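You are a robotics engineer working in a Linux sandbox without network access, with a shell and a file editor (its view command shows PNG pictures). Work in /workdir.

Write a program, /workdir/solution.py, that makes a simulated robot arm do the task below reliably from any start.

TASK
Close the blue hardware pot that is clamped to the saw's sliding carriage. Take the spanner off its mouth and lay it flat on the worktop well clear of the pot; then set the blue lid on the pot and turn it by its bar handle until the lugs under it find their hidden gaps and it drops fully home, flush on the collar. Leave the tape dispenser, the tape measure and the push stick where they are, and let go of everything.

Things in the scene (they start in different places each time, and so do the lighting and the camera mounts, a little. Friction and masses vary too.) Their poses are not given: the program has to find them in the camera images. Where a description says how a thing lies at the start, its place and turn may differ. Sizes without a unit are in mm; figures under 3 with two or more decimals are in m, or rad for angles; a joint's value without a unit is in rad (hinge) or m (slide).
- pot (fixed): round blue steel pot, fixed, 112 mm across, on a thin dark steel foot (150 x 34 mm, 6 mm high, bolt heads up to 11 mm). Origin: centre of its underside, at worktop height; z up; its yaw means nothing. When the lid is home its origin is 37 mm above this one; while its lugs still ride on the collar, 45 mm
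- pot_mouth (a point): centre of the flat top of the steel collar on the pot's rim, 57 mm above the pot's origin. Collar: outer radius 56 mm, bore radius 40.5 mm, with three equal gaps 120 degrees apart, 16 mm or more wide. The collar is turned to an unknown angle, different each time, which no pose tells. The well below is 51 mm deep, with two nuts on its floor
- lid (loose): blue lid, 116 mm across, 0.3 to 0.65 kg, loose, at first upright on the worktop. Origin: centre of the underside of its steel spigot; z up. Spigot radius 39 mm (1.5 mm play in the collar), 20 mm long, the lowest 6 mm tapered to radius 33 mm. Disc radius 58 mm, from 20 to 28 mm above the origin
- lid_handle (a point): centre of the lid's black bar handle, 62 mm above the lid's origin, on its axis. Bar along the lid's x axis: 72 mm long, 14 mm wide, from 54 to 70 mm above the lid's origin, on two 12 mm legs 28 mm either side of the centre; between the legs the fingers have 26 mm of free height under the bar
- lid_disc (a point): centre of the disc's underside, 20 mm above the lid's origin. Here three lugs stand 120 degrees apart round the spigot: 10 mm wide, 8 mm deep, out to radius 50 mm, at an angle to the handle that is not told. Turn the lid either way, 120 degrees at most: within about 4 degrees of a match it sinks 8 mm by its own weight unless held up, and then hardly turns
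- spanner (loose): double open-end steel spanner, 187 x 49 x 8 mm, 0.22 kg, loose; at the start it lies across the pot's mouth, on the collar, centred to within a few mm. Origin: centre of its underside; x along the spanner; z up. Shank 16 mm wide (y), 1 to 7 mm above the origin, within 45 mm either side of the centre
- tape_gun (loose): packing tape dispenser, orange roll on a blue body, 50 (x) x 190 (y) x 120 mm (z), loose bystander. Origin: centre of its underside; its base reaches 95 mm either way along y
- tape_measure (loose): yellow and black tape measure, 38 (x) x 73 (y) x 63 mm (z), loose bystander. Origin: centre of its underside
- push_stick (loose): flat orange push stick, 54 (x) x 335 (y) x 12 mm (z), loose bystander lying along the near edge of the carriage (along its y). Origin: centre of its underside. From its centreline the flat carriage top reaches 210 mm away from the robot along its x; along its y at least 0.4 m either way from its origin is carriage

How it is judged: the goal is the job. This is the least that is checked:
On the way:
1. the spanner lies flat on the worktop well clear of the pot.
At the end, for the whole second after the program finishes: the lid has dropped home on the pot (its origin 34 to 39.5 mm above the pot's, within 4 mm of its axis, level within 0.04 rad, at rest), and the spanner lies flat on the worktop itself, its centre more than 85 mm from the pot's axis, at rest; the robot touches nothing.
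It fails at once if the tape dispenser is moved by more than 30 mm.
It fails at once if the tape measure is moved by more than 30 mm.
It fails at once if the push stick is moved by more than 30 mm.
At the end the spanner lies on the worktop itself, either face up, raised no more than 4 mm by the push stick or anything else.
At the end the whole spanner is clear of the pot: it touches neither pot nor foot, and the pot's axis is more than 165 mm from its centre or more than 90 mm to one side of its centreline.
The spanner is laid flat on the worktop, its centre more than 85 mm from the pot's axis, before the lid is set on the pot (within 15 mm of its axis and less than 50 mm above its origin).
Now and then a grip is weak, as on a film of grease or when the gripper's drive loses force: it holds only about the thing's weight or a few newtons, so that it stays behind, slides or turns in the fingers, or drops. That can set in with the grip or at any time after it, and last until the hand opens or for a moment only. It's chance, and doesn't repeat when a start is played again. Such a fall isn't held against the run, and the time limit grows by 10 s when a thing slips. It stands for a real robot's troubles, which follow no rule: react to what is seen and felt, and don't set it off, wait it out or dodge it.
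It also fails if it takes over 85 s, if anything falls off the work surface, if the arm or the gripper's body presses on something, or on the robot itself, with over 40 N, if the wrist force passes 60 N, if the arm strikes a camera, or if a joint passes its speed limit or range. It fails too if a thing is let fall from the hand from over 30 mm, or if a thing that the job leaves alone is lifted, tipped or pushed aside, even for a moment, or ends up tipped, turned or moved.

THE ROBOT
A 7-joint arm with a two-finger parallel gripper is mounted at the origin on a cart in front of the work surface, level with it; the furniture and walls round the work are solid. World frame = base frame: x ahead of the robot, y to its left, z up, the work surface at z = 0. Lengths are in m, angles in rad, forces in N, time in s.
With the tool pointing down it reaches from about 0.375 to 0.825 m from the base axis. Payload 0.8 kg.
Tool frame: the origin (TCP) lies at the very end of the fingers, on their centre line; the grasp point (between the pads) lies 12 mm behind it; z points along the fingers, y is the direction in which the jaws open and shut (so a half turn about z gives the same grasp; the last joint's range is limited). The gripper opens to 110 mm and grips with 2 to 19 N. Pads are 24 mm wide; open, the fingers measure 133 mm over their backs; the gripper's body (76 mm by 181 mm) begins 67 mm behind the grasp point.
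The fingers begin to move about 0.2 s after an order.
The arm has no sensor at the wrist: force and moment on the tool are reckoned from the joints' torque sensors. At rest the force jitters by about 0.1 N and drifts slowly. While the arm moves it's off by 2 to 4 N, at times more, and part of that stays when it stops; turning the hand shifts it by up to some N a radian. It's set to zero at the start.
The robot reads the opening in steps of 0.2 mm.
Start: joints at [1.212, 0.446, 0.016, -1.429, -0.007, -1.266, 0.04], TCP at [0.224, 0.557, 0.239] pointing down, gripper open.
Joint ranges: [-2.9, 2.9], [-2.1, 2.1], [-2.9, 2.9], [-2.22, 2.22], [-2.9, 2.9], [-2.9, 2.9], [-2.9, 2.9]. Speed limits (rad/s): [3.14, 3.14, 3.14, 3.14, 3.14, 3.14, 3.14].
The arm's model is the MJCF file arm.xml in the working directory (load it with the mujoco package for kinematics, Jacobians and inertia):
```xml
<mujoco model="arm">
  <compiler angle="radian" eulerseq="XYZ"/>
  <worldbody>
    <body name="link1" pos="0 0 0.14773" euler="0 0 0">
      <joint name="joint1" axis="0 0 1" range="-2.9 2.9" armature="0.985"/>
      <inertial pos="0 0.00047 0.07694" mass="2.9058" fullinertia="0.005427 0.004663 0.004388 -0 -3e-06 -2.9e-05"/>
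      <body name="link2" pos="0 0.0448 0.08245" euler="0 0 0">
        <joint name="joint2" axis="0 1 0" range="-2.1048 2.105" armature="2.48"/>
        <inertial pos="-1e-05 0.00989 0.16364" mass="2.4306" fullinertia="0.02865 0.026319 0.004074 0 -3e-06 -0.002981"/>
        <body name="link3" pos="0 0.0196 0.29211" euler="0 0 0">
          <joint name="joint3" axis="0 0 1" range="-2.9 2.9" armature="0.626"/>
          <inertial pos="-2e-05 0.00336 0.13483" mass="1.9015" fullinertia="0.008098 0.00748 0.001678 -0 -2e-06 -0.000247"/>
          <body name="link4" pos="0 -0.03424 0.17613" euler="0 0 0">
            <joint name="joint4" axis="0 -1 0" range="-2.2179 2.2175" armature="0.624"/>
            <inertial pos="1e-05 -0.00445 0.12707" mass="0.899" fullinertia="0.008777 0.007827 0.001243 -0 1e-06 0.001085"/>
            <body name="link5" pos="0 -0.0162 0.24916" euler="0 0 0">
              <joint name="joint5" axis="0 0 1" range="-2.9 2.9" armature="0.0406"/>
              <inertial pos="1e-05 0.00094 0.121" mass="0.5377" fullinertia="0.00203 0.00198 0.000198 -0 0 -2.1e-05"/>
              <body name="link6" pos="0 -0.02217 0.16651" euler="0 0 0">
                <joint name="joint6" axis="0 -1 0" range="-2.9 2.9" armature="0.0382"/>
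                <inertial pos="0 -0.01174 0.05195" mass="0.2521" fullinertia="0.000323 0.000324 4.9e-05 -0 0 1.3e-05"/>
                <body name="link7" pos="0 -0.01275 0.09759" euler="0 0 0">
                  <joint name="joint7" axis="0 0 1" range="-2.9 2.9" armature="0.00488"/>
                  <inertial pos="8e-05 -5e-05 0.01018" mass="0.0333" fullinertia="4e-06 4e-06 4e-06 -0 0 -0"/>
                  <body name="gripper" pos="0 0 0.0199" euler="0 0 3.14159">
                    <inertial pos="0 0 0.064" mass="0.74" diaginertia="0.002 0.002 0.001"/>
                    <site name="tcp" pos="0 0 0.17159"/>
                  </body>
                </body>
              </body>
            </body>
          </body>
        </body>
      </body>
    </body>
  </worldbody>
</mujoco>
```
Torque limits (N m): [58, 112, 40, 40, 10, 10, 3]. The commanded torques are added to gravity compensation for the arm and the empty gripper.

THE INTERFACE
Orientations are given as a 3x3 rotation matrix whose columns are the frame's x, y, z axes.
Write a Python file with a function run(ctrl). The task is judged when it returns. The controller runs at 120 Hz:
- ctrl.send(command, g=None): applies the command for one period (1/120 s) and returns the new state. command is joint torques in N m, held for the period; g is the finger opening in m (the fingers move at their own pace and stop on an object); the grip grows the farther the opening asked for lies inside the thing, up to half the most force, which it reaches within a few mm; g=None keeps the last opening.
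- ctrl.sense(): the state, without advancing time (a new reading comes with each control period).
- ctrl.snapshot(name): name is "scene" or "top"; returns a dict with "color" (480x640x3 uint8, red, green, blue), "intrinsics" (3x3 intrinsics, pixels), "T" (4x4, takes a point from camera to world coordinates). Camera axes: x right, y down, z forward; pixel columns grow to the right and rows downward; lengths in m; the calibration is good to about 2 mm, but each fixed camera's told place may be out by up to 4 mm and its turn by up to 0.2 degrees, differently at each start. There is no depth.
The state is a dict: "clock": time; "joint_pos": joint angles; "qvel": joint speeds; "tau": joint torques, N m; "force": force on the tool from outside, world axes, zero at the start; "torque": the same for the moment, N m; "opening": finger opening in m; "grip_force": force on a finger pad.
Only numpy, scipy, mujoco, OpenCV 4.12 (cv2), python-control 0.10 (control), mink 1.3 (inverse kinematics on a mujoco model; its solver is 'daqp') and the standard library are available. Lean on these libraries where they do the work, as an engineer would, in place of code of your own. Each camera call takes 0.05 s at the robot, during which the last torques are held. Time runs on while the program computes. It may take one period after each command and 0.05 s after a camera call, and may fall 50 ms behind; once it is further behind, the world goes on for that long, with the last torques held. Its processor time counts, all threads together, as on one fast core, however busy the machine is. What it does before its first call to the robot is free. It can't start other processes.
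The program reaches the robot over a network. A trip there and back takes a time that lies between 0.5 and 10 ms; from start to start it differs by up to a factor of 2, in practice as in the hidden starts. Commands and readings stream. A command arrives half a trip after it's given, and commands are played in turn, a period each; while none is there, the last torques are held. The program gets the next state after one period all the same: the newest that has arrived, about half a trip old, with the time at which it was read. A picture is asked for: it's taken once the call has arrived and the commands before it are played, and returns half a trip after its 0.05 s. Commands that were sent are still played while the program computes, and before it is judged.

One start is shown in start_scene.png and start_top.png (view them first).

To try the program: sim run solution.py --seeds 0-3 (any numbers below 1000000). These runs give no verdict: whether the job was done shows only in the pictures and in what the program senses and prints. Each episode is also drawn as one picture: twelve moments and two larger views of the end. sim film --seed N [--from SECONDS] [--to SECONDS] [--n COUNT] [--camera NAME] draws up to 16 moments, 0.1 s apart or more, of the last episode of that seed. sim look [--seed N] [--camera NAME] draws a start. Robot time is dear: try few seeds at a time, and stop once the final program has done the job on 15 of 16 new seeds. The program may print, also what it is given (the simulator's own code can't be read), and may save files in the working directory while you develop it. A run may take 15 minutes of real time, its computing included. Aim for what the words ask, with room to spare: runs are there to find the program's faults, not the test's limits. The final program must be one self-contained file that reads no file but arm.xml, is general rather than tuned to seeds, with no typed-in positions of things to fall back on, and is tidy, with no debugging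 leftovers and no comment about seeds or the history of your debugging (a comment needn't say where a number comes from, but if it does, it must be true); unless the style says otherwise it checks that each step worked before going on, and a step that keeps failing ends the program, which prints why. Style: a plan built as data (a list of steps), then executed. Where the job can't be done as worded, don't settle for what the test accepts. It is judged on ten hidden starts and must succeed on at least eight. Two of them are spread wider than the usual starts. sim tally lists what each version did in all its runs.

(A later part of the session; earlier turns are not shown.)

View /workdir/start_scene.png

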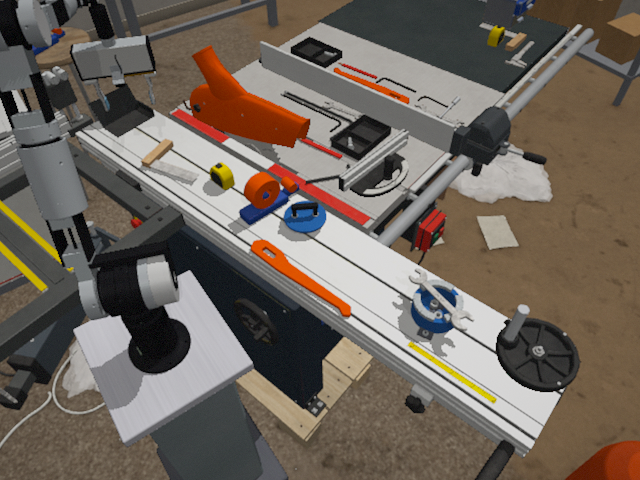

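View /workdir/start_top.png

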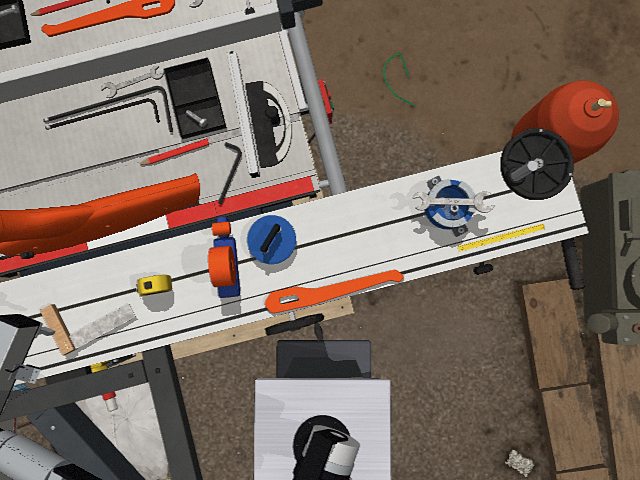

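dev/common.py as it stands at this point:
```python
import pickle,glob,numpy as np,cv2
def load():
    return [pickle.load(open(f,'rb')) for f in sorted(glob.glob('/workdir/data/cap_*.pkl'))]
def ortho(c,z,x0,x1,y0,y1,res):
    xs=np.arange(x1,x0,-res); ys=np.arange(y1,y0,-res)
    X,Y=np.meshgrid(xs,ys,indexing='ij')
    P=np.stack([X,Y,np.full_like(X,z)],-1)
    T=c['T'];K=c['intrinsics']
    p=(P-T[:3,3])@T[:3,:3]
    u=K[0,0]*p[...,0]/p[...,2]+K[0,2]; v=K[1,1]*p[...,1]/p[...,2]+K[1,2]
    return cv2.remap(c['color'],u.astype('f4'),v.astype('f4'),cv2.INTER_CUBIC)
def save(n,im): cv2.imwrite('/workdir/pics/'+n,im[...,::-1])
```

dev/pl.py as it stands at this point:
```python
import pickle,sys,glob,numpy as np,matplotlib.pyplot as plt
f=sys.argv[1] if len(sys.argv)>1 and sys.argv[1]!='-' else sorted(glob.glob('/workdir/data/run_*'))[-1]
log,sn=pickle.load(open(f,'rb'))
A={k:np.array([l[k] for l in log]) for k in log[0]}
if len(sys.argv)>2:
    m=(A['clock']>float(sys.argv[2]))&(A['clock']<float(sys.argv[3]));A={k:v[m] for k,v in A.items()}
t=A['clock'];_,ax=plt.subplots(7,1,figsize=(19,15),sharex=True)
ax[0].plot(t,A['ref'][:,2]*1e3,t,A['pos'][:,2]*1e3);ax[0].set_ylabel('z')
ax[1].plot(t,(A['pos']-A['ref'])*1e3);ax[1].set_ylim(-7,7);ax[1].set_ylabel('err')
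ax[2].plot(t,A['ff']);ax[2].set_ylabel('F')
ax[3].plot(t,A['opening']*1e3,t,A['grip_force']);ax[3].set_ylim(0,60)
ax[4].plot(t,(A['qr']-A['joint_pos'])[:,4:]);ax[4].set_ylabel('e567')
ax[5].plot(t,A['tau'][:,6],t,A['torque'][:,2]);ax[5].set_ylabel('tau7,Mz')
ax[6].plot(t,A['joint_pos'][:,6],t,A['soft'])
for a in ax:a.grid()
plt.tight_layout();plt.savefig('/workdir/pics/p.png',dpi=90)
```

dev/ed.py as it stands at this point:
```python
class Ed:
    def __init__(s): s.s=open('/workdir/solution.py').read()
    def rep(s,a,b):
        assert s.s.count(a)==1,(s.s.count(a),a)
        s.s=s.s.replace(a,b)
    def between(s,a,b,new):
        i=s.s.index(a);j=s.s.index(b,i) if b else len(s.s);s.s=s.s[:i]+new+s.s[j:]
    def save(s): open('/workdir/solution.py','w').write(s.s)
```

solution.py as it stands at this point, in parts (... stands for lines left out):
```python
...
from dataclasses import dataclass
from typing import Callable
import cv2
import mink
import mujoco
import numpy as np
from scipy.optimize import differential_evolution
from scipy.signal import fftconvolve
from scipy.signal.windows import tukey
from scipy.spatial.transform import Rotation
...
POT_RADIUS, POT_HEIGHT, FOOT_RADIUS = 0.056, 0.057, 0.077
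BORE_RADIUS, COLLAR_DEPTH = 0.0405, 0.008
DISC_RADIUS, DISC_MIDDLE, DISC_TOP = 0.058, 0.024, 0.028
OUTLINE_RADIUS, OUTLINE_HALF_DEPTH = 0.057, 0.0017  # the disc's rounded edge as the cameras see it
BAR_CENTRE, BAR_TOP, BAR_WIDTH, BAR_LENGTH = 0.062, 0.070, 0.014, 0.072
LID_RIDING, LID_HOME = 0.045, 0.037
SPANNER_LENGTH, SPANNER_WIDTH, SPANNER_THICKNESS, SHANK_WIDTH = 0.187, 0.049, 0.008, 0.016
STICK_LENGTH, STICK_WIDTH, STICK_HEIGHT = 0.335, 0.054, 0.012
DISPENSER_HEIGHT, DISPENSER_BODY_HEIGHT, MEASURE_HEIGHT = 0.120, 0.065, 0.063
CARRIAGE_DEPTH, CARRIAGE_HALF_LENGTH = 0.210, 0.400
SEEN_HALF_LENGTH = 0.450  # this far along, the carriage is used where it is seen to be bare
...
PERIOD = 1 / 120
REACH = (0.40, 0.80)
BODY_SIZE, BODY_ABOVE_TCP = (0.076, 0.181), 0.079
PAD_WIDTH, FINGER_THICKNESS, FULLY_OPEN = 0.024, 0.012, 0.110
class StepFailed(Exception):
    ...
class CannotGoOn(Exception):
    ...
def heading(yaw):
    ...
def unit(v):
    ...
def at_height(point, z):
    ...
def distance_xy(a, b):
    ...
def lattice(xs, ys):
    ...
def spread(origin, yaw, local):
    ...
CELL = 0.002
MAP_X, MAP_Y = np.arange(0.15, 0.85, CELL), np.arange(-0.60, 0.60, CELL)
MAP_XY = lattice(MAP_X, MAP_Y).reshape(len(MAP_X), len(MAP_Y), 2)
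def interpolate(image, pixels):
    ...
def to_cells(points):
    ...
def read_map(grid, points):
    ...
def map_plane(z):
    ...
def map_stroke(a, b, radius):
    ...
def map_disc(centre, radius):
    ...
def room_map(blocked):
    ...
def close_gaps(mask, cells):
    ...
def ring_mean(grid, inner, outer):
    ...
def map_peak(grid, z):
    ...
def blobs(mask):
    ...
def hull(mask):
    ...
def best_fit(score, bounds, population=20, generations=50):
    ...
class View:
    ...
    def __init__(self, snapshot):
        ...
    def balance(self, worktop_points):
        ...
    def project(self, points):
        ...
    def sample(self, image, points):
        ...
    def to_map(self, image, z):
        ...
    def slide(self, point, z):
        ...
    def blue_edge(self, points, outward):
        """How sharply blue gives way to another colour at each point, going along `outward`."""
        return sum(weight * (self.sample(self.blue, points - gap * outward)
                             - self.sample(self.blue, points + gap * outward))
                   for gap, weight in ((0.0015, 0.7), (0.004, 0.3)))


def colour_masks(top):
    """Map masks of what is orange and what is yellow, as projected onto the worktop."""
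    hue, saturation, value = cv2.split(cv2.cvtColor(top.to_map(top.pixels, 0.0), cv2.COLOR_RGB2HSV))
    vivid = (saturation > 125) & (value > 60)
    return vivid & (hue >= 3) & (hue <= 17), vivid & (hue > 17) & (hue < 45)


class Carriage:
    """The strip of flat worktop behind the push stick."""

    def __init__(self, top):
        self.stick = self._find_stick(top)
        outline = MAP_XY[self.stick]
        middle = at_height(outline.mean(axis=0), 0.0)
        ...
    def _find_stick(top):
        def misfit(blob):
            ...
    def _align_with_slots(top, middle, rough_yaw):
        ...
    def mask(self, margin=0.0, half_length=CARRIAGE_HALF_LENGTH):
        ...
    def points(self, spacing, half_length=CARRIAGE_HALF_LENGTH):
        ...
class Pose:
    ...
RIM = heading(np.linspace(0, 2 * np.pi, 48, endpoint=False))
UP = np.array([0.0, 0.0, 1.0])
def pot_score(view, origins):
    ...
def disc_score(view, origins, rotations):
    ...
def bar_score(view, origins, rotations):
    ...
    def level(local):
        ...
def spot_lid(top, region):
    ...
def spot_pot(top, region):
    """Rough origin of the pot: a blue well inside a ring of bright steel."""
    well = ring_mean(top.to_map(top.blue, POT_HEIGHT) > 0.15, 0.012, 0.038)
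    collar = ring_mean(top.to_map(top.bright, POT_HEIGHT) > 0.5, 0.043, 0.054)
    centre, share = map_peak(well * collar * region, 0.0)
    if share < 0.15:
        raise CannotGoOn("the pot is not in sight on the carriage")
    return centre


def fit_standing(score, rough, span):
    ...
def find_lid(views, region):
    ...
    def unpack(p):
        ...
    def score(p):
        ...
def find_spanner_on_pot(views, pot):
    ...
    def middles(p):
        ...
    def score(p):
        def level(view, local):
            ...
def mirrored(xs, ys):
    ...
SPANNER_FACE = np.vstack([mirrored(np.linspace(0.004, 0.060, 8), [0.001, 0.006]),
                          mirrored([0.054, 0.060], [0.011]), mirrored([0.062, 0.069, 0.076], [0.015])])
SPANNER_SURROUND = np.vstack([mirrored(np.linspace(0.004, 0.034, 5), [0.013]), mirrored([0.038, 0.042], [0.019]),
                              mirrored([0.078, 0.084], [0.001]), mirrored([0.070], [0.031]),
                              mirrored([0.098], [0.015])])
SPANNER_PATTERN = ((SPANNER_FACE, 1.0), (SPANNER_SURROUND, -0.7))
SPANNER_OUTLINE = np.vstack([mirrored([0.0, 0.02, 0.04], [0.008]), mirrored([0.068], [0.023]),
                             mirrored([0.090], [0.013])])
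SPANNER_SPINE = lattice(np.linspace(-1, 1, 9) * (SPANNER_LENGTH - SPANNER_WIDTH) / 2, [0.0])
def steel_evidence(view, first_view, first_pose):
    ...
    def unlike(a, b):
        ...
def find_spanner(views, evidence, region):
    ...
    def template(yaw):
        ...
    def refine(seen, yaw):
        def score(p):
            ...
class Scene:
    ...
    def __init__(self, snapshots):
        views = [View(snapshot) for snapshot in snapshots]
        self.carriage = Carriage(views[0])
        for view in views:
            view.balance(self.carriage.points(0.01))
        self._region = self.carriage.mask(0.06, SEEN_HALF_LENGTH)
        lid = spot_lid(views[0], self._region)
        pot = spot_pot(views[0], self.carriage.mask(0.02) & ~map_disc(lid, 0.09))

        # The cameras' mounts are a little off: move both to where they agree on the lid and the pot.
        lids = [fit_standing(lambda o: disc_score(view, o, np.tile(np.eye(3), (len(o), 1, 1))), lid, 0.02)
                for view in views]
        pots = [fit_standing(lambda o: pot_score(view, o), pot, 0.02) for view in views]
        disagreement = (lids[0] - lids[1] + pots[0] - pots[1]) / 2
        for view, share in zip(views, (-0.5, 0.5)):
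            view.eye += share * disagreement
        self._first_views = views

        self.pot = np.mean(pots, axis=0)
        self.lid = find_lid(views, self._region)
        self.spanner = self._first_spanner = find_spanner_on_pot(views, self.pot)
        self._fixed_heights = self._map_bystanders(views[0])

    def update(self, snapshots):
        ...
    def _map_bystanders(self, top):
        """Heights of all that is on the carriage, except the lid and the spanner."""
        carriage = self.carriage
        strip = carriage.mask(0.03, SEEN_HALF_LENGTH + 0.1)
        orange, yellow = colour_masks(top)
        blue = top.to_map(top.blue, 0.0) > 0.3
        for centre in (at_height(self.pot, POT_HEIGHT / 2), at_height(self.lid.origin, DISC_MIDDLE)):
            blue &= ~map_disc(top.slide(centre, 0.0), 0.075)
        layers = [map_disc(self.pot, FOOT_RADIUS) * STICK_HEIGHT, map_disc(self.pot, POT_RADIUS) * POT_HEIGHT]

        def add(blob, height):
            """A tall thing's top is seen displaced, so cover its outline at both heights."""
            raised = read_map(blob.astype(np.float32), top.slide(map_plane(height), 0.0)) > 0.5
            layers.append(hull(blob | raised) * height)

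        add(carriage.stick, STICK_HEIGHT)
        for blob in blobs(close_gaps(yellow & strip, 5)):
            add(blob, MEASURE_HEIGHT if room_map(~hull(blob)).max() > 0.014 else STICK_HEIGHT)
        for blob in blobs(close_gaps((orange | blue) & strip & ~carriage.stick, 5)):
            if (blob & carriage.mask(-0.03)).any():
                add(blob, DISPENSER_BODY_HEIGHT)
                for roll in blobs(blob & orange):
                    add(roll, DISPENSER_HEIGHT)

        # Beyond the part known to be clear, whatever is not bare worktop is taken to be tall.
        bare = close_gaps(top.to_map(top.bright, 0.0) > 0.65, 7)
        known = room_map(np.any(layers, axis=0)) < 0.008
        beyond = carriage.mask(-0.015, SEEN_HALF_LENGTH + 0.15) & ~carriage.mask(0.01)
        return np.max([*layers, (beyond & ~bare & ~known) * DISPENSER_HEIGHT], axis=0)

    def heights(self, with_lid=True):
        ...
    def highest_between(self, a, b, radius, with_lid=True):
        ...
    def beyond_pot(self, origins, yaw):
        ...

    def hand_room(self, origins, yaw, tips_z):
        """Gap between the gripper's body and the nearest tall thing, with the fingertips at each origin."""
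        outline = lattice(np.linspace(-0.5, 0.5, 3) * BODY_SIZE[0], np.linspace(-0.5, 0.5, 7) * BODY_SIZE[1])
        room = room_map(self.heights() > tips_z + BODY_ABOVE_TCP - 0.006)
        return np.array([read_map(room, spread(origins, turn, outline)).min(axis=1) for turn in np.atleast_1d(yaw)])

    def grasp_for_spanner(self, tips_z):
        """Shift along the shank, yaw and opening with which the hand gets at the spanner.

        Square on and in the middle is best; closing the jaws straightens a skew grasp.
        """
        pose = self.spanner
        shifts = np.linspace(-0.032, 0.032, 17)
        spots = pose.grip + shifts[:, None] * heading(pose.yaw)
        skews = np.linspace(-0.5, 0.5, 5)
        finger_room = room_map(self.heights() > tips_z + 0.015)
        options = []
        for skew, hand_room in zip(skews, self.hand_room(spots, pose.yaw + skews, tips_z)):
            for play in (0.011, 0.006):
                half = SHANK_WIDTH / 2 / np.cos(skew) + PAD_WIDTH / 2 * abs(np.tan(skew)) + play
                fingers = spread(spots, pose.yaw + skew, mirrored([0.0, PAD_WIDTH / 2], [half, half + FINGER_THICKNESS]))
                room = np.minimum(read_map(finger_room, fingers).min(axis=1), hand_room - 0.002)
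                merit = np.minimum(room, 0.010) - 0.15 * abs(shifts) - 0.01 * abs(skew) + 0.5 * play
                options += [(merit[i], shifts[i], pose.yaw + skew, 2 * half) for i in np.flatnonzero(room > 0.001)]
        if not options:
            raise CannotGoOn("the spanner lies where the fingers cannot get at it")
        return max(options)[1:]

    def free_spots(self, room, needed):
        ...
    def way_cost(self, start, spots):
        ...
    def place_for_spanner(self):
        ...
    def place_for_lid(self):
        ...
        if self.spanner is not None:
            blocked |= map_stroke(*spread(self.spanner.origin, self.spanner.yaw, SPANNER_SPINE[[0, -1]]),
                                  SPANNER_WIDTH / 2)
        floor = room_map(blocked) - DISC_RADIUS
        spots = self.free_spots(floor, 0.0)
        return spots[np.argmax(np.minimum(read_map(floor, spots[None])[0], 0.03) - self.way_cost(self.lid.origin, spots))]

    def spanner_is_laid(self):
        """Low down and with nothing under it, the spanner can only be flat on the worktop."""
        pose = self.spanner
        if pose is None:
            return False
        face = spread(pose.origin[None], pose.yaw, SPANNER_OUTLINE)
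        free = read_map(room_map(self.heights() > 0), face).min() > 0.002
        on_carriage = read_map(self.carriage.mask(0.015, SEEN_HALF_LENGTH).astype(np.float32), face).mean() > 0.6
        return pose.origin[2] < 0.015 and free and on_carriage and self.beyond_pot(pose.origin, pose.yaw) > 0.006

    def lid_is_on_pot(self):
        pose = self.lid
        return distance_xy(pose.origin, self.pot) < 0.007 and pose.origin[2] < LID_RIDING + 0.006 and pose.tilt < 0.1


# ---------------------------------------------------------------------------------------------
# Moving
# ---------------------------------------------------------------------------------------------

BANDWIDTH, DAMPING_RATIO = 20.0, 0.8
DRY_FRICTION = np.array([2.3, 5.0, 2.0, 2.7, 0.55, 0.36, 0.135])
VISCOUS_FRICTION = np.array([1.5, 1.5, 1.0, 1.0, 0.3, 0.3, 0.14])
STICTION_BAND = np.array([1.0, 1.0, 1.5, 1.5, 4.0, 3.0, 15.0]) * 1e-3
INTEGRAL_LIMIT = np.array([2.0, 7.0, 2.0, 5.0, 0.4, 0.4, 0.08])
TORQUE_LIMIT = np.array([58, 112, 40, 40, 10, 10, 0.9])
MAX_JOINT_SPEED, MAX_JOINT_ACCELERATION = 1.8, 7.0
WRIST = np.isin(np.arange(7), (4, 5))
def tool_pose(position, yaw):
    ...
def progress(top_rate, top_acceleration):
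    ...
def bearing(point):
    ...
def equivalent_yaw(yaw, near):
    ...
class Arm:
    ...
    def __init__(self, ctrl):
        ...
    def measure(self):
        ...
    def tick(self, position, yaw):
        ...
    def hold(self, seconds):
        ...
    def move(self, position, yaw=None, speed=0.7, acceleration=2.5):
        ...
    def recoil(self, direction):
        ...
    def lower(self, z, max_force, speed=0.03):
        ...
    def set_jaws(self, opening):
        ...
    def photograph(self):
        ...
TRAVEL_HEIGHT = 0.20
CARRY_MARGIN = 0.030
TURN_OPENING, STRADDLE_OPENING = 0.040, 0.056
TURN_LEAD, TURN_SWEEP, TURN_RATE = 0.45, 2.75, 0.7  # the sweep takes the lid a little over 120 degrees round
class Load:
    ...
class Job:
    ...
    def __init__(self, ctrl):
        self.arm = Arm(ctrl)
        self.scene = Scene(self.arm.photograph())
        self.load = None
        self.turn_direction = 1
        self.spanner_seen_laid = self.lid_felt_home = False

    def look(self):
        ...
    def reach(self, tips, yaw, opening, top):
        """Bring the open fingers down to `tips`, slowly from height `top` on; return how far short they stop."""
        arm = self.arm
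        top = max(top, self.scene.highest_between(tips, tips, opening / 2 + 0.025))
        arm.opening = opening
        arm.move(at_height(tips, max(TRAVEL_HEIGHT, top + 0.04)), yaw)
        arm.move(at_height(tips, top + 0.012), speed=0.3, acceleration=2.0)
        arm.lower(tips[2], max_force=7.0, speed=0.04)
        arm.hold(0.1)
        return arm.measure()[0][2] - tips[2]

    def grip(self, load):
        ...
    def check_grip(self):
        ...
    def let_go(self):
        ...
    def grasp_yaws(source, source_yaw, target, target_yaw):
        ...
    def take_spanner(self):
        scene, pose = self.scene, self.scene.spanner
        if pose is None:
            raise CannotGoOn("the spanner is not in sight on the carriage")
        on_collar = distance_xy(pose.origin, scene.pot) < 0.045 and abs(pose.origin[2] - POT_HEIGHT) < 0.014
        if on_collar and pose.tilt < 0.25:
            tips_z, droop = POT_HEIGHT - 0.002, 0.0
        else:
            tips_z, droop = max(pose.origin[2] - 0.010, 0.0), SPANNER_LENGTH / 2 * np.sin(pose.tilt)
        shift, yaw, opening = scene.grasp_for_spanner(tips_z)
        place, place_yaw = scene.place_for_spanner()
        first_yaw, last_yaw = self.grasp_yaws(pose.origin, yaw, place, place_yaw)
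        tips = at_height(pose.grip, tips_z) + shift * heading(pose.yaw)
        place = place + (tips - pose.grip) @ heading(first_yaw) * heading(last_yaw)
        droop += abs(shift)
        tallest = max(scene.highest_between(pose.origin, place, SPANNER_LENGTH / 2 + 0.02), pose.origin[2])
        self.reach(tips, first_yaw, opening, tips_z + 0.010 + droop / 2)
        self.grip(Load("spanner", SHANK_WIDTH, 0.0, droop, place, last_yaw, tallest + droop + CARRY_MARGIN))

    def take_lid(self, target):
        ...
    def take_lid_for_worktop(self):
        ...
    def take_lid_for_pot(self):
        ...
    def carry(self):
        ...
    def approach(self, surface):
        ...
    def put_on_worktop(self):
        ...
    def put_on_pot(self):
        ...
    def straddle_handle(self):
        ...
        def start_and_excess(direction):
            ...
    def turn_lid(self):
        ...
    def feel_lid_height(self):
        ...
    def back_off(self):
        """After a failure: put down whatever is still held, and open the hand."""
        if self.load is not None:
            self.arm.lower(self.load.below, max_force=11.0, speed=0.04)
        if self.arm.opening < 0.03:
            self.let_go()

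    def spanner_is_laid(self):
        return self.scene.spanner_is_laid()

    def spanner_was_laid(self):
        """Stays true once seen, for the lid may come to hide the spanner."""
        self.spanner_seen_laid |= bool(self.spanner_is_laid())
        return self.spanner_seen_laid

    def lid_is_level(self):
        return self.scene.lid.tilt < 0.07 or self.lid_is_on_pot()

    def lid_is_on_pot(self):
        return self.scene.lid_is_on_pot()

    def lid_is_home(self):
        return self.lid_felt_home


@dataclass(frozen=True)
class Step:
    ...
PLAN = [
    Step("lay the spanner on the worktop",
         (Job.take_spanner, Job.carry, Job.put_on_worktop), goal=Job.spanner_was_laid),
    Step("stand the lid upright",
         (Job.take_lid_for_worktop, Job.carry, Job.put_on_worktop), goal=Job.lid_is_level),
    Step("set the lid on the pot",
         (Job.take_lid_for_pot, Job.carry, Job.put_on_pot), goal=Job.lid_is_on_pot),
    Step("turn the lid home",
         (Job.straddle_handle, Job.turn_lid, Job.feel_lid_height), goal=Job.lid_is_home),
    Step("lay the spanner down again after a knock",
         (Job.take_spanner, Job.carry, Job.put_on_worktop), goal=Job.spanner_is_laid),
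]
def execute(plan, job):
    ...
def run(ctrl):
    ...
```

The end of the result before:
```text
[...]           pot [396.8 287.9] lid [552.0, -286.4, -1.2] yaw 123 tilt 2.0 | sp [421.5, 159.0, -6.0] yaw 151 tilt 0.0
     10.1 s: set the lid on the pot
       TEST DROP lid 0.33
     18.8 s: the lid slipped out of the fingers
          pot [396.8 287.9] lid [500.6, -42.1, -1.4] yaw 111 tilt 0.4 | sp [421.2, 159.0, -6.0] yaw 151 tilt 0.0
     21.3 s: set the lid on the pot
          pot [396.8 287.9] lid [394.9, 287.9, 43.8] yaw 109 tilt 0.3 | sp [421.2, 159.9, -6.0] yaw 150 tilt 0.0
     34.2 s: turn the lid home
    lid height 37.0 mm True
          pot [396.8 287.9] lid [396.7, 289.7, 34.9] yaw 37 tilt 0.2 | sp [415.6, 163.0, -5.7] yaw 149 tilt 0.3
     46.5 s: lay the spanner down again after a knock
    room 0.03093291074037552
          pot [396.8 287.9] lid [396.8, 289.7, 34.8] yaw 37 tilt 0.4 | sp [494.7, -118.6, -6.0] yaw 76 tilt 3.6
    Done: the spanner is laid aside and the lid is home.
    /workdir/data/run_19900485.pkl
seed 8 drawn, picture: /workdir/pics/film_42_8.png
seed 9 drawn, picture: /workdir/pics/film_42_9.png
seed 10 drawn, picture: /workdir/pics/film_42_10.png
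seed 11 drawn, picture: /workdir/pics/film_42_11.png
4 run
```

```bash
cd /workdir/dev; python -c "
from common import *
rows=[]
for n,i in(('19896024',1),('19798969',-1),('19900485',-2)):
    log,sn=pickle.load(open(f'../data/run_{n}.pkl','rb'))
    rows.append(np.hstack([cv2.resize(sn[i][0]['color'][130:370,120:540],None,fx=2,fy=2,interpolation=cv2.INTER_CUBIC),cv2.resize(sn[i][1]['color'][140:380,140:560],None,fx=2,fy=2,interpolation=cv2.INTER_CUBIC)]))
save('z.png',np.vstack(rows))"; python pl.py ../data/run_19896024.pkl 9 20
```

View /workdir/pics/z.png

View /workdir/pics/p.png

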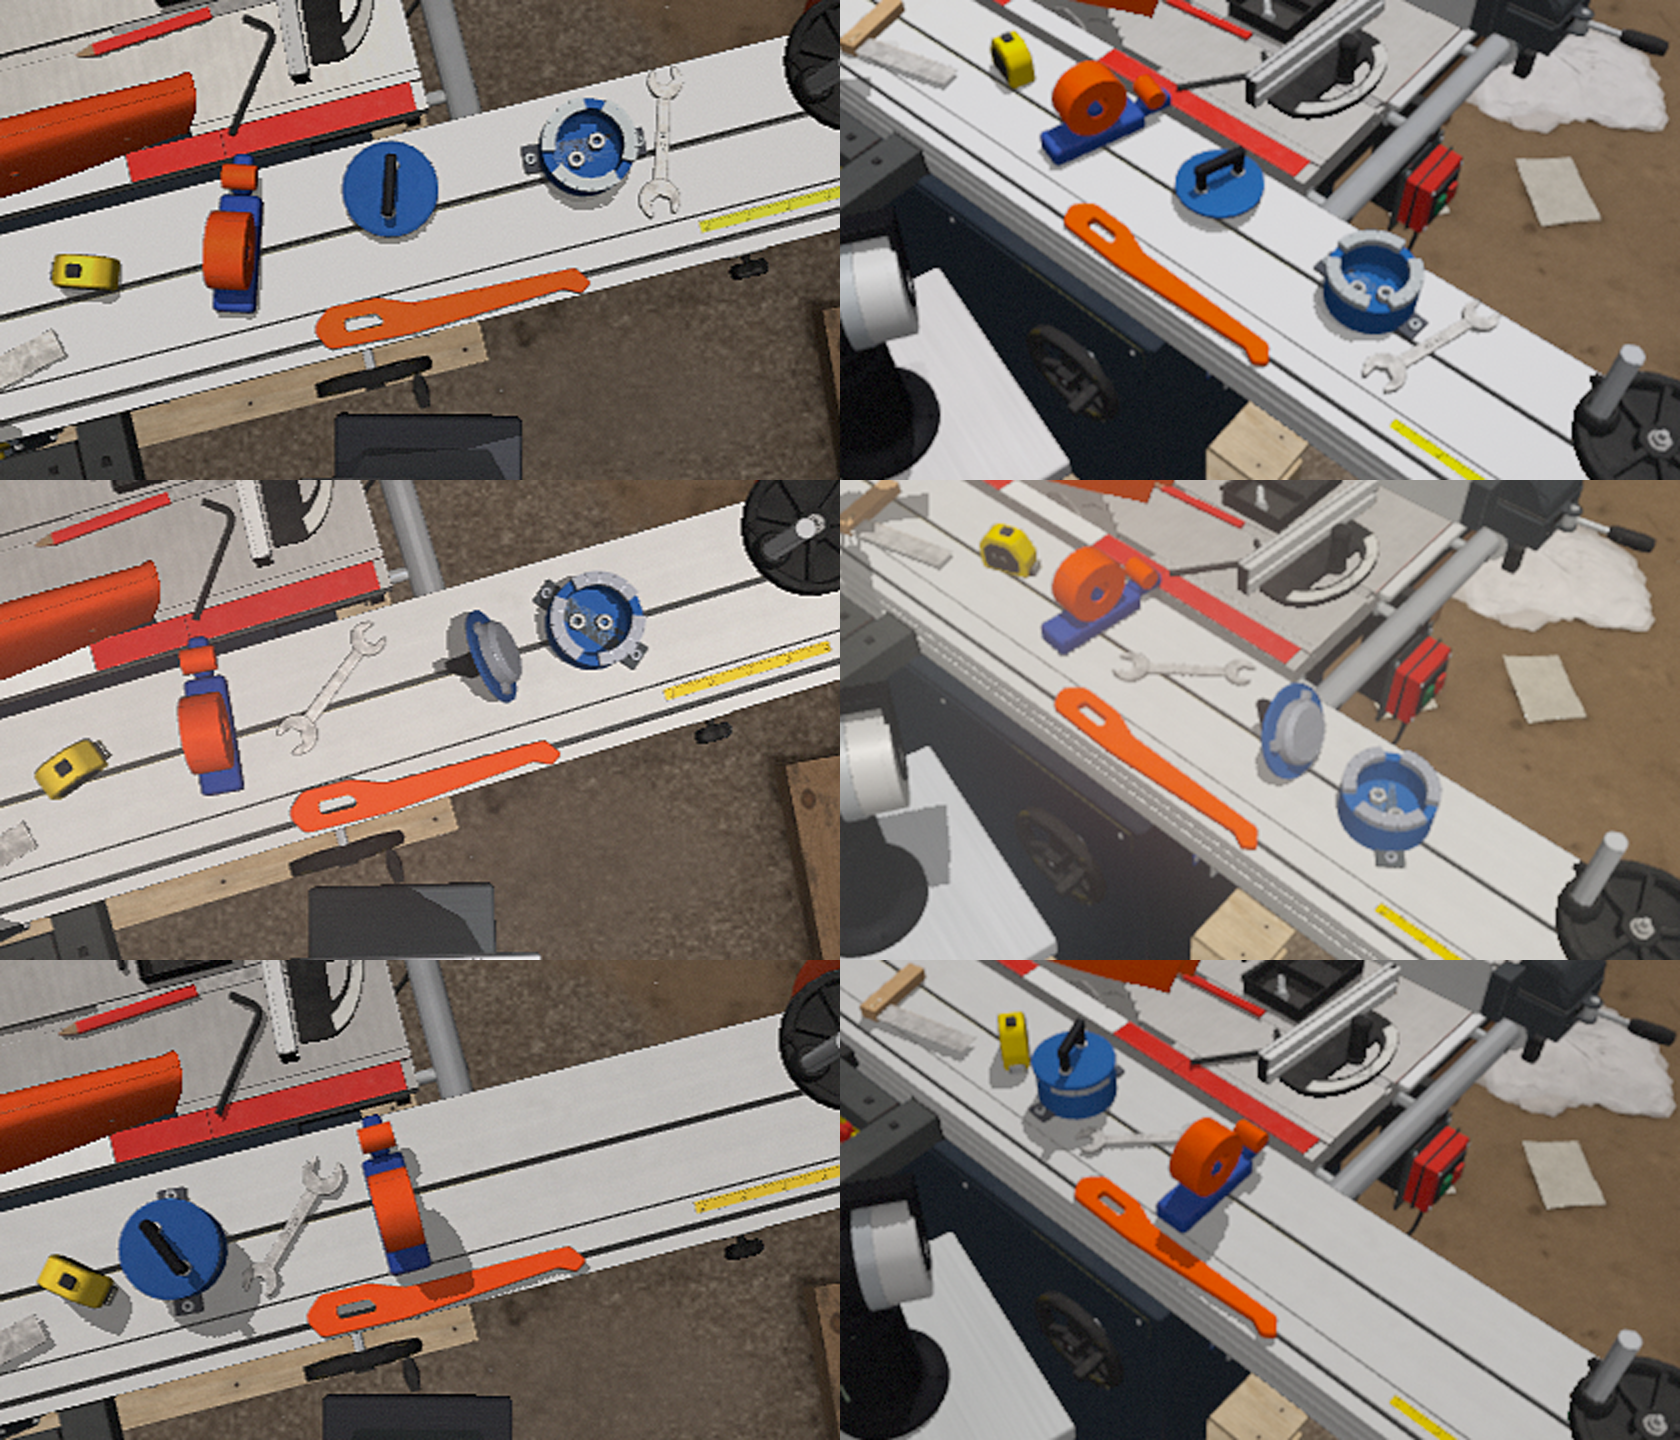

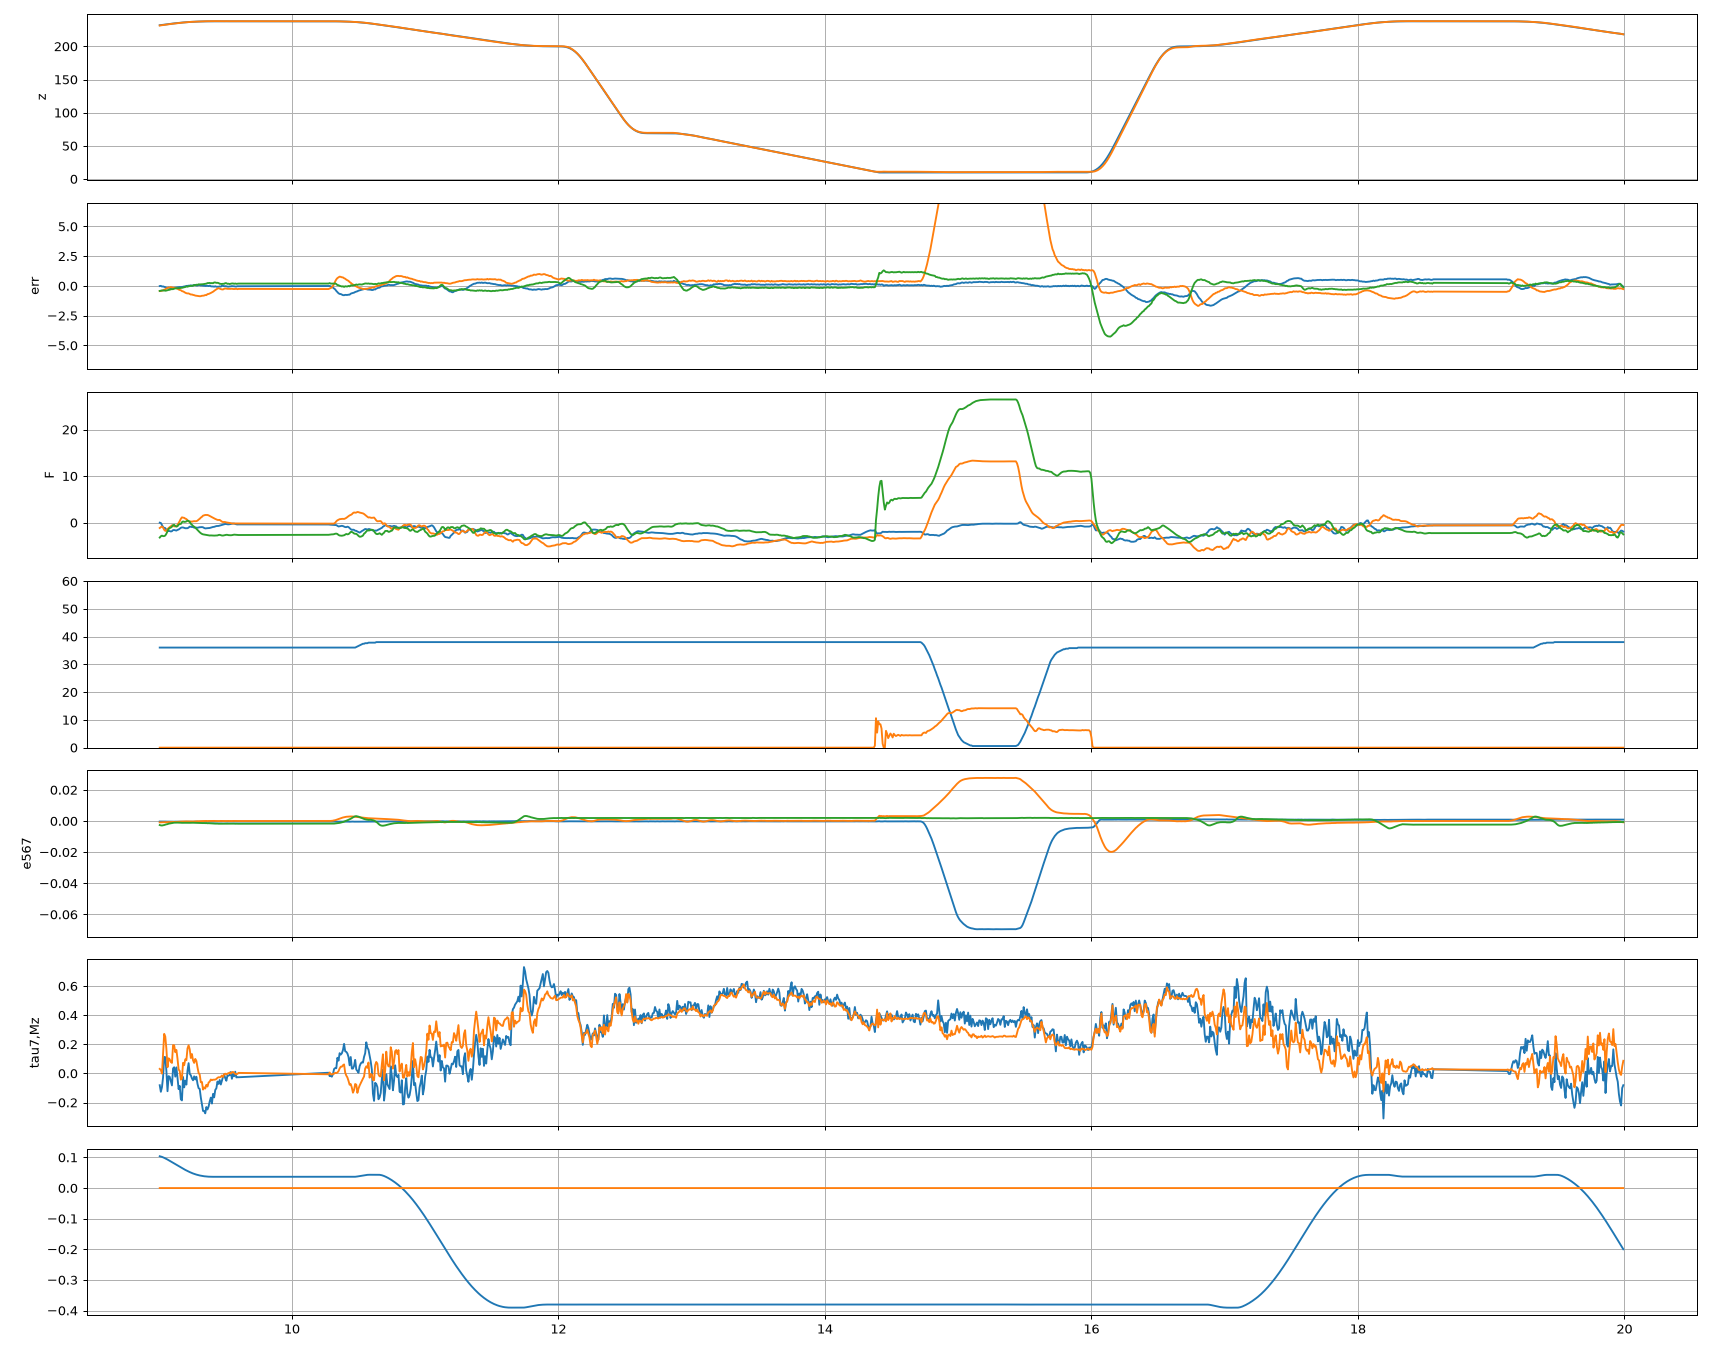

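```bash
cd /workdir/dev; python - <<'E'
from ed import Ed
e=Ed()
e.between("def colour_masks","class Carriage",'''def colour_masks(top):
    """Map masks of what is orange and what is yellow, as projected onto the worktop."""
    hue, saturation, value = cv2.split(cv2.cvtColor(top.to_map(top.rgb, 0.0), cv2.COLOR_RGB2HSV))
    vivid = (saturation > 0.5) & (value > 0.3)
    return vivid & (saturation > 0.58) & (hue > 5) & (hue < 33), vivid & (hue >= 38) & (hue < 90)


''')
e.rep('''        self.carriage = Carriage(views[0])
''','''        palest = views[0].to_map(views[0].pixels, 0.0).min(axis=2)
        views[0].balance(map_plane(0.0)[palest > np.percentile(palest, 85)][::10])
        self.carriage = Carriage(views[0])
''')
e.rep("self.carriage.mask(0.02) & ~map_disc(lid, 0.09)","self._region & ~map_disc(lid, 0.09)")
e.rep('''    centre, share = map_peak(well * collar * region, 0.0)
''','''    orange = ring_mean(colour_masks(top)[0], 0.0, 0.055)
    centre, share = map_peak((well * collar - 2 * orange) * region, 0.0)
''')
e.rep('a blue well inside a ring of bright steel."""','a blue well inside a ring of bright steel, with no orange tape about."""')
e.rep("(orange | blue) & strip & ~carriage.stick, 5)","(orange | blue) & strip & ~carriage.stick, 5)")
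e.rep("strip = carriage.mask(0.03, SEEN_HALF_LENGTH + 0.1)","strip = carriage.mask(0.018, SEEN_HALF_LENGTH + 0.1)")

e.rep("def grasp_for_spanner(self, tips_z):","def grasp_for_spanner(self, tips_z, bad_spots):")
e.rep('''        Square on and in the middle is best; closing the jaws straightens a skew grasp.
''','''        Square on and in the middle is best; closing the jaws straightens a skew grasp. The fingers
        keep off tall things, and if they can, off low ones and off `bad_spots`, where they have failed.
''')
e.between("        finger_room = room_map(","        if not options",'''        tall_room, low_room = (room_map(self.heights() > tips_z + step) for step in (0.015, 0.004))
        repeats = sum(np.maximum(0.03 - distance_xy(spots, spot), 0) for spot in bad_spots)
        options = []
        for skew, hand_room in zip(skews, self.hand_room(spots, pose.yaw + skews, tips_z)):
            for play in (0.011, 0.006):
                half = SHANK_WIDTH / 2 / np.cos(skew) + PAD_WIDTH / 2 * abs(np.tan(skew)) + play
                corners = mirrored([0.0, PAD_WIDTH / 2], [half, half + FINGER_THICKNESS])
                fingers = spread(spots, pose.yaw + skew, corners)
                room = np.minimum(read_map(tall_room, fingers).min(axis=1), hand_room - 0.002)
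                on_low_thing = (read_map(low_room, fingers) < 0.003).mean(axis=1)
                merit = (np.minimum(room, 0.010) + 0.5 * play
                         - 0.15 * abs(shifts) - 0.01 * abs(skew) - 0.03 * on_low_thing - repeats)
                options += [(merit[i], shifts[i], pose.yaw + skew, 2 * half) for i in np.flatnonzero(room > 0.001)]
''')
e.rep("scene.grasp_for_spanner(tips_z)","scene.grasp_for_spanner(tips_z, self.bad_spots)")
e.rep('''        self.reach(tips, first_yaw, opening, tips_z + 0.010 + droop / 2)
        self.grip(Load("spanner", SHANK_WIDTH, 0.0, droop, place, last_yaw, tallest + droop + CARRY_MARGIN))
''','''        self.bad_spots.append(tips)
        self.reach(tips, first_yaw, opening, tips_z + 0.010 + droop / 2)
        self.grip(Load("spanner", SHANK_WIDTH, 0.0, droop, place, last_yaw, tallest + droop + CARRY_MARGIN))
        self.bad_spots.clear()
''')
e.rep('''        arm.lower(tips[2], max_force=7.0, speed=0.04)
        arm.hold(0.1)
''','''        if arm.lower(tips[2], max_force=7.0, speed=0.04):
            arm.move(at_height(tips, arm.measure()[0][2] + 0.001))
        arm.hold(0.1)
''')
e.rep("max(pose.origin[2] - 0.010, 0.0), SPANNER","max(pose.origin[2] - 0.010, 0.0005), SPANNER")
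e.rep('''        self.spanner_seen_laid = self.lid_felt_home = False
''','''        self.bad_spots = []  # where the fingers have failed to take the spanner
        self.laid_spanner = None  # its pose when it was last seen properly laid
        self.lid_felt_home = False
''')
e.between("    def spanner_is_laid(self):\n        return self.scene","    def lid_is_level",'''    def spanner_is_laid(self):
        """It is seen to be laid, or it has not moved since it was."""
        pose, laid = self.scene.spanner, self.laid_spanner
        if self.scene.spanner_is_laid():
            self.laid_spanner = pose
            return True
        return (pose is not None and laid is not None and distance_xy(pose.origin, laid.origin) < 0.009
                and abs(np.sin(pose.yaw - laid.yaw)) < 0.05)

    def spanner_was_laid(self):
        """Stays true once seen, for a fallen lid may hide the spanner."""
        return self.spanner_is_laid() or self.laid_spanner is not None

''')
e.save()
E
cat > t11.py <<'E'
import sys,time; sys.path.insert(0,'..')
from common import *
from solution import *
import solution
from multiprocessing import Pool
D=[[d['top'],d['scene']] for d in load()]
def var(s,rng):
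    g=rng.uniform(.6,1.2)*rng.uniform(.88,1.12,3);h=rng.uniform(0,18);gam=rng.uniform(.85,1.2)
    x=np.linspace(-1,1,640)[None,:,None]*rng.uniform(-.2,.2)+1
    im=255*(s['color']/255.)**gam*g*x+h+rng.normal(0,2,(480,640,3))
    return dict(s,color=np.clip(im,0,255).astype('u1'))
def one(k):
    rng=np.random.default_rng(k);S=Scene(D[k]);top=S._first_views[0]
    well = ring_mean(top.to_map(top.blue, POT_HEIGHT) > 0.15, 0.012, 0.038)*ring_mean(top.to_map(top.bright, POT_HEIGHT) > 0.5, 0.043, 0.054)-2*ring_mean(colour_masks(top)[0],0,.055)
    well*=S._region&~map_disc(S.lid.origin,.09)
    out='%d pot %.2f/%.2f |'%(k,well.max(),(well*~map_disc(S.pot,.07)).max())
    for i in range(3):
        try:
            T=Scene([var(s,rng) for s in D[k]])
            T.place_for_spanner()
            out+=' p%.1f l%.1f t%.1f y%.1f s%.1f c%.1f H%.2f|'%(distance_xy(S.pot,T.pot)*1e3,np.linalg.norm(S.lid.origin-T.lid.origin)*1e3,np.degrees(T.lid.tilt),57*abs(np.sin(S.lid.yaw-T.lid.yaw)),57*abs(np.sin(S.spanner.yaw-T.spanner.yaw)),distance_xy(S.carriage.origin,T.carriage.origin)*1e3,((T.heights()>.1)&S.carriage.mask()).sum()/((S.heights()>.1)&S.carriage.mask()).sum())
        except Exception as e: out+=' FAIL '+repr(e)
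    return out
with Pool(4) as p:
    for o in p.map(one,range(24)):print(o)
log,sn=pickle.load(open(f'../data/run_19896024.pkl','rb'))
S=Scene(sn[0]);S.update(sn[1]);print(S.grasp_for_spanner(.0005,[]),S.spanner.yaw,S.grasp_for_spanner(.0005,[S.spanner.origin]))
E
OMP_NUM_THREADS=1 python t11.py | grep -v room
```

```text
0 pot 0.49/0.13 | p0.2 l0.2 t1.2 y1.3 s0.0 c0.1 H0.99| p0.3 l0.4 t0.8 y1.3 s0.0 c0.1 H0.98| p0.4 l0.4 t1.5 y0.7 s0.1 c0.1 H1.00|
1 pot 0.55/0.10 | p0.9 l0.9 t0.1 y0.0 s0.0 c0.0 H1.00| p0.0 l1.0 t0.3 y1.5 s0.8 c0.3 H0.99| p0.3 l0.5 t0.4 y0.1 s0.4 c0.0 H0.99|
2 pot 0.54/0.20 | p0.3 l0.3 t0.8 y0.2 s0.0 c0.3 H0.98| p0.0 l0.4 t0.6 y1.1 s0.0 c0.3 H0.97| p0.1 l0.2 t0.8 y0.4 s0.2 c0.4 H0.98|
3 pot 0.64/0.11 | p0.0 l0.5 t0.9 y1.4 s0.0 c0.0 H1.00| p0.0 l0.5 t0.9 y1.4 s0.0 c0.0 H1.00| p0.1 l0.8 t0.4 y1.5 s0.1 c0.2 H0.99|
4 pot 0.51/0.11 | p0.1 l0.3 t0.4 y1.9 s0.3 c0.2 H1.00| p0.0 l0.1 t0.8 y0.2 s0.0 c0.2 H1.00| p0.1 l0.1 t0.7 y0.1 s0.0 c0.3 H1.00|
5 pot 0.44/0.11 | p9.2 l6.3 t5.0 y1.4 s0.0 c0.0 H1.02| p8.0 l7.0 t6.6 y3.2 s0.6 c0.0 H1.95| p7.7 l6.7 t5.9 y1.4 s0.6 c0.0 H1.98|
6 pot 0.61/0.14 | p0.3 l0.6 t0.6 y0.6 s0.1 c0.3 H1.00| p0.1 l0.2 t0.6 y0.6 s0.0 c0.3 H1.00| p0.2 l0.4 t0.0 y0.4 s0.0 c0.0 H1.00|
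7 pot 0.43/0.15 | p0.3 l0.4 t0.9 y0.1 s0.2 c0.0 H1.00| p0.1 l0.1 t0.8 y0.1 s0.3 c0.3 H1.00| p0.3 l0.4 t0.9 y0.1 s0.0 c0.3 H0.99|
8 pot 0.55/0.12 | p0.3 l0.2 t0.7 y0.0 s0.0 c0.5 H0.99| p0.2 l0.1 t0.7 y0.0 s0.0 c0.2 H1.00| p0.2 l0.3 t0.6 y0.1 s0.0 c0.5 H0.98|
9 pot 0.60/0.15 | p0.3 l0.4 t1.6 y1.2 s0.3 c0.0 H1.00| p0.1 l0.4 t1.5 y0.1 s0.0 c0.3 H1.00| p0.1 l0.3 t1.3 y0.3 s0.3 c0.0 H0.99|
10 pot 0.54/0.17 | p0.1 l0.2 t1.6 y0.1 s0.4 c0.3 H1.00| p0.1 l0.4 t1.4 y0.1 s0.0 c0.0 H1.00| p0.0 l0.2 t1.3 y0.1 s0.3 c0.4 H1.00|
11 pot 0.52/0.17 | p0.1 l0.3 t0.4 y1.9 s0.1 c0.2 H1.01| p0.1 l0.2 t0.6 y0.0 s0.1 c1.0 H0.91| p0.4 l0.4 t0.4 y2.2 s0.2 c0.3 H0.99|
12 pot 0.57/0.14 | p0.3 l0.2 t1.1 y0.3 s0.0 c0.5 H0.99| p1.3 l2.2 t0.5 y4.3 s0.3 c0.0 H1.00| p0.2 l0.7 t0.8 y1.9 s0.0 c0.0 H0.99|
13 pot 0.35/0.18 | p0.2 l0.3 t0.5 y0.0 s0.0 c0.7 H1.02| p0.2 l0.3 t0.5 y0.1 s0.5 c0.1 H0.92| p0.3 l0.7 t0.7 y0.2 s0.6 c0.1 H0.95|
14 pot 0.45/0.13 | p0.2 l0.2 t1.4 y0.1 s0.1 c0.4 H1.00| p0.3 l0.2 t1.2 y0.0 s0.5 c0.3 H1.00| p0.1 l0.2 t1.4 y0.0 s0.5 c0.4 H1.00|
15 pot 0.51/0.15 | p0.2 l0.3 t0.6 y0.0 s0.3 c0.3 H0.96| p0.2 l0.6 t0.4 y1.2 s0.0 c0.3 H0.96| p0.3 l0.3 t0.3 y1.8 s0.2 c0.1 H0.97|
16 pot 0.60/0.19 | p7.7 l6.1 t6.2 y5.3 s0.9 c0.5 H2.04| p7.6 l3.9 t2.2 y2.6 s0.8 c0.0 H2.17| p7.8 l4.1 t2.4 y2.4 s1.0 c0.4 H2.13|
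17 pot 0.62/0.16 | p0.1 l0.2 t0.4 y0.1 s0.1 c0.0 H1.00| p0.1 l0.5 t0.5 y0.8 s0.2 c0.4 H0.99| p0.1 l0.1 t0.3 y0.8 s0.0 c0.5 H0.98|
18 pot 0.59/0.19 | p0.1 l0.1 t1.0 y0.0 s0.0 c0.5 H0.99| p0.1 l0.4 t1.1 y0.9 s0.0 c0.1 H1.00| p0.1 l0.3 t0.7 y4.3 s0.2 c0.4 H0.99|
19 pot 0.59/0.16 | p0.1 l0.3 t1.4 y0.0 s0.0 c0.0 H1.00| p0.4 l0.7 t1.1 y0.5 s0.0 c0.0 H0.95| p0.2 l0.1 t1.0 y0.2 s0.0 c0.1 H0.89|
20 pot 0.48/0.17 | p0.6 l0.3 t1.1 y0.3 s0.0 c0.7 H0.98| p0.5 l0.4 t1.3 y0.5 s0.2 c0.7 H0.99| p0.0 l0.2 t1.4 y0.2 s0.0 c0.5 H0.98|
21 pot 0.48/0.11 | p0.8 l0.2 t1.9 y0.0 s0.0 c0.2 H1.00| p0.3 l0.3 t2.5 y0.0 s0.0 c0.0 H1.00| p0.6 l0.5 t2.0 y0.2 s0.0 c0.0 H1.00|
22 pot 0.56/0.17 | p0.2 l0.2 t0.6 y0.1 s0.1 c0.5 H0.99| p0.2 l0.3 t0.4 y0.0 s0.0 c0.1 H0.99| p0.0 l0.2 t0.6 y0.1 s0.1 c0.1 H0.99|
23 pot 0.64/0.26 | p0.6 l0.6 t1.6 y0.1 s0.5 c0.0 H0.99| FAIL CannotGoOn("no spanner is to be seen across the pot's mouth") p0.2 l0.5 t1.8 y0.5 s0.0 c0.4 H0.99|
spanner quality 1.5248247580544512
(np.float64(0.032), np.float64(-0.03454996732265446), np.float64(0.038)) -0.03454996732265446 (np.float64(0.032), np.float64(-0.03454996732265446), np.float64(0.038))
```

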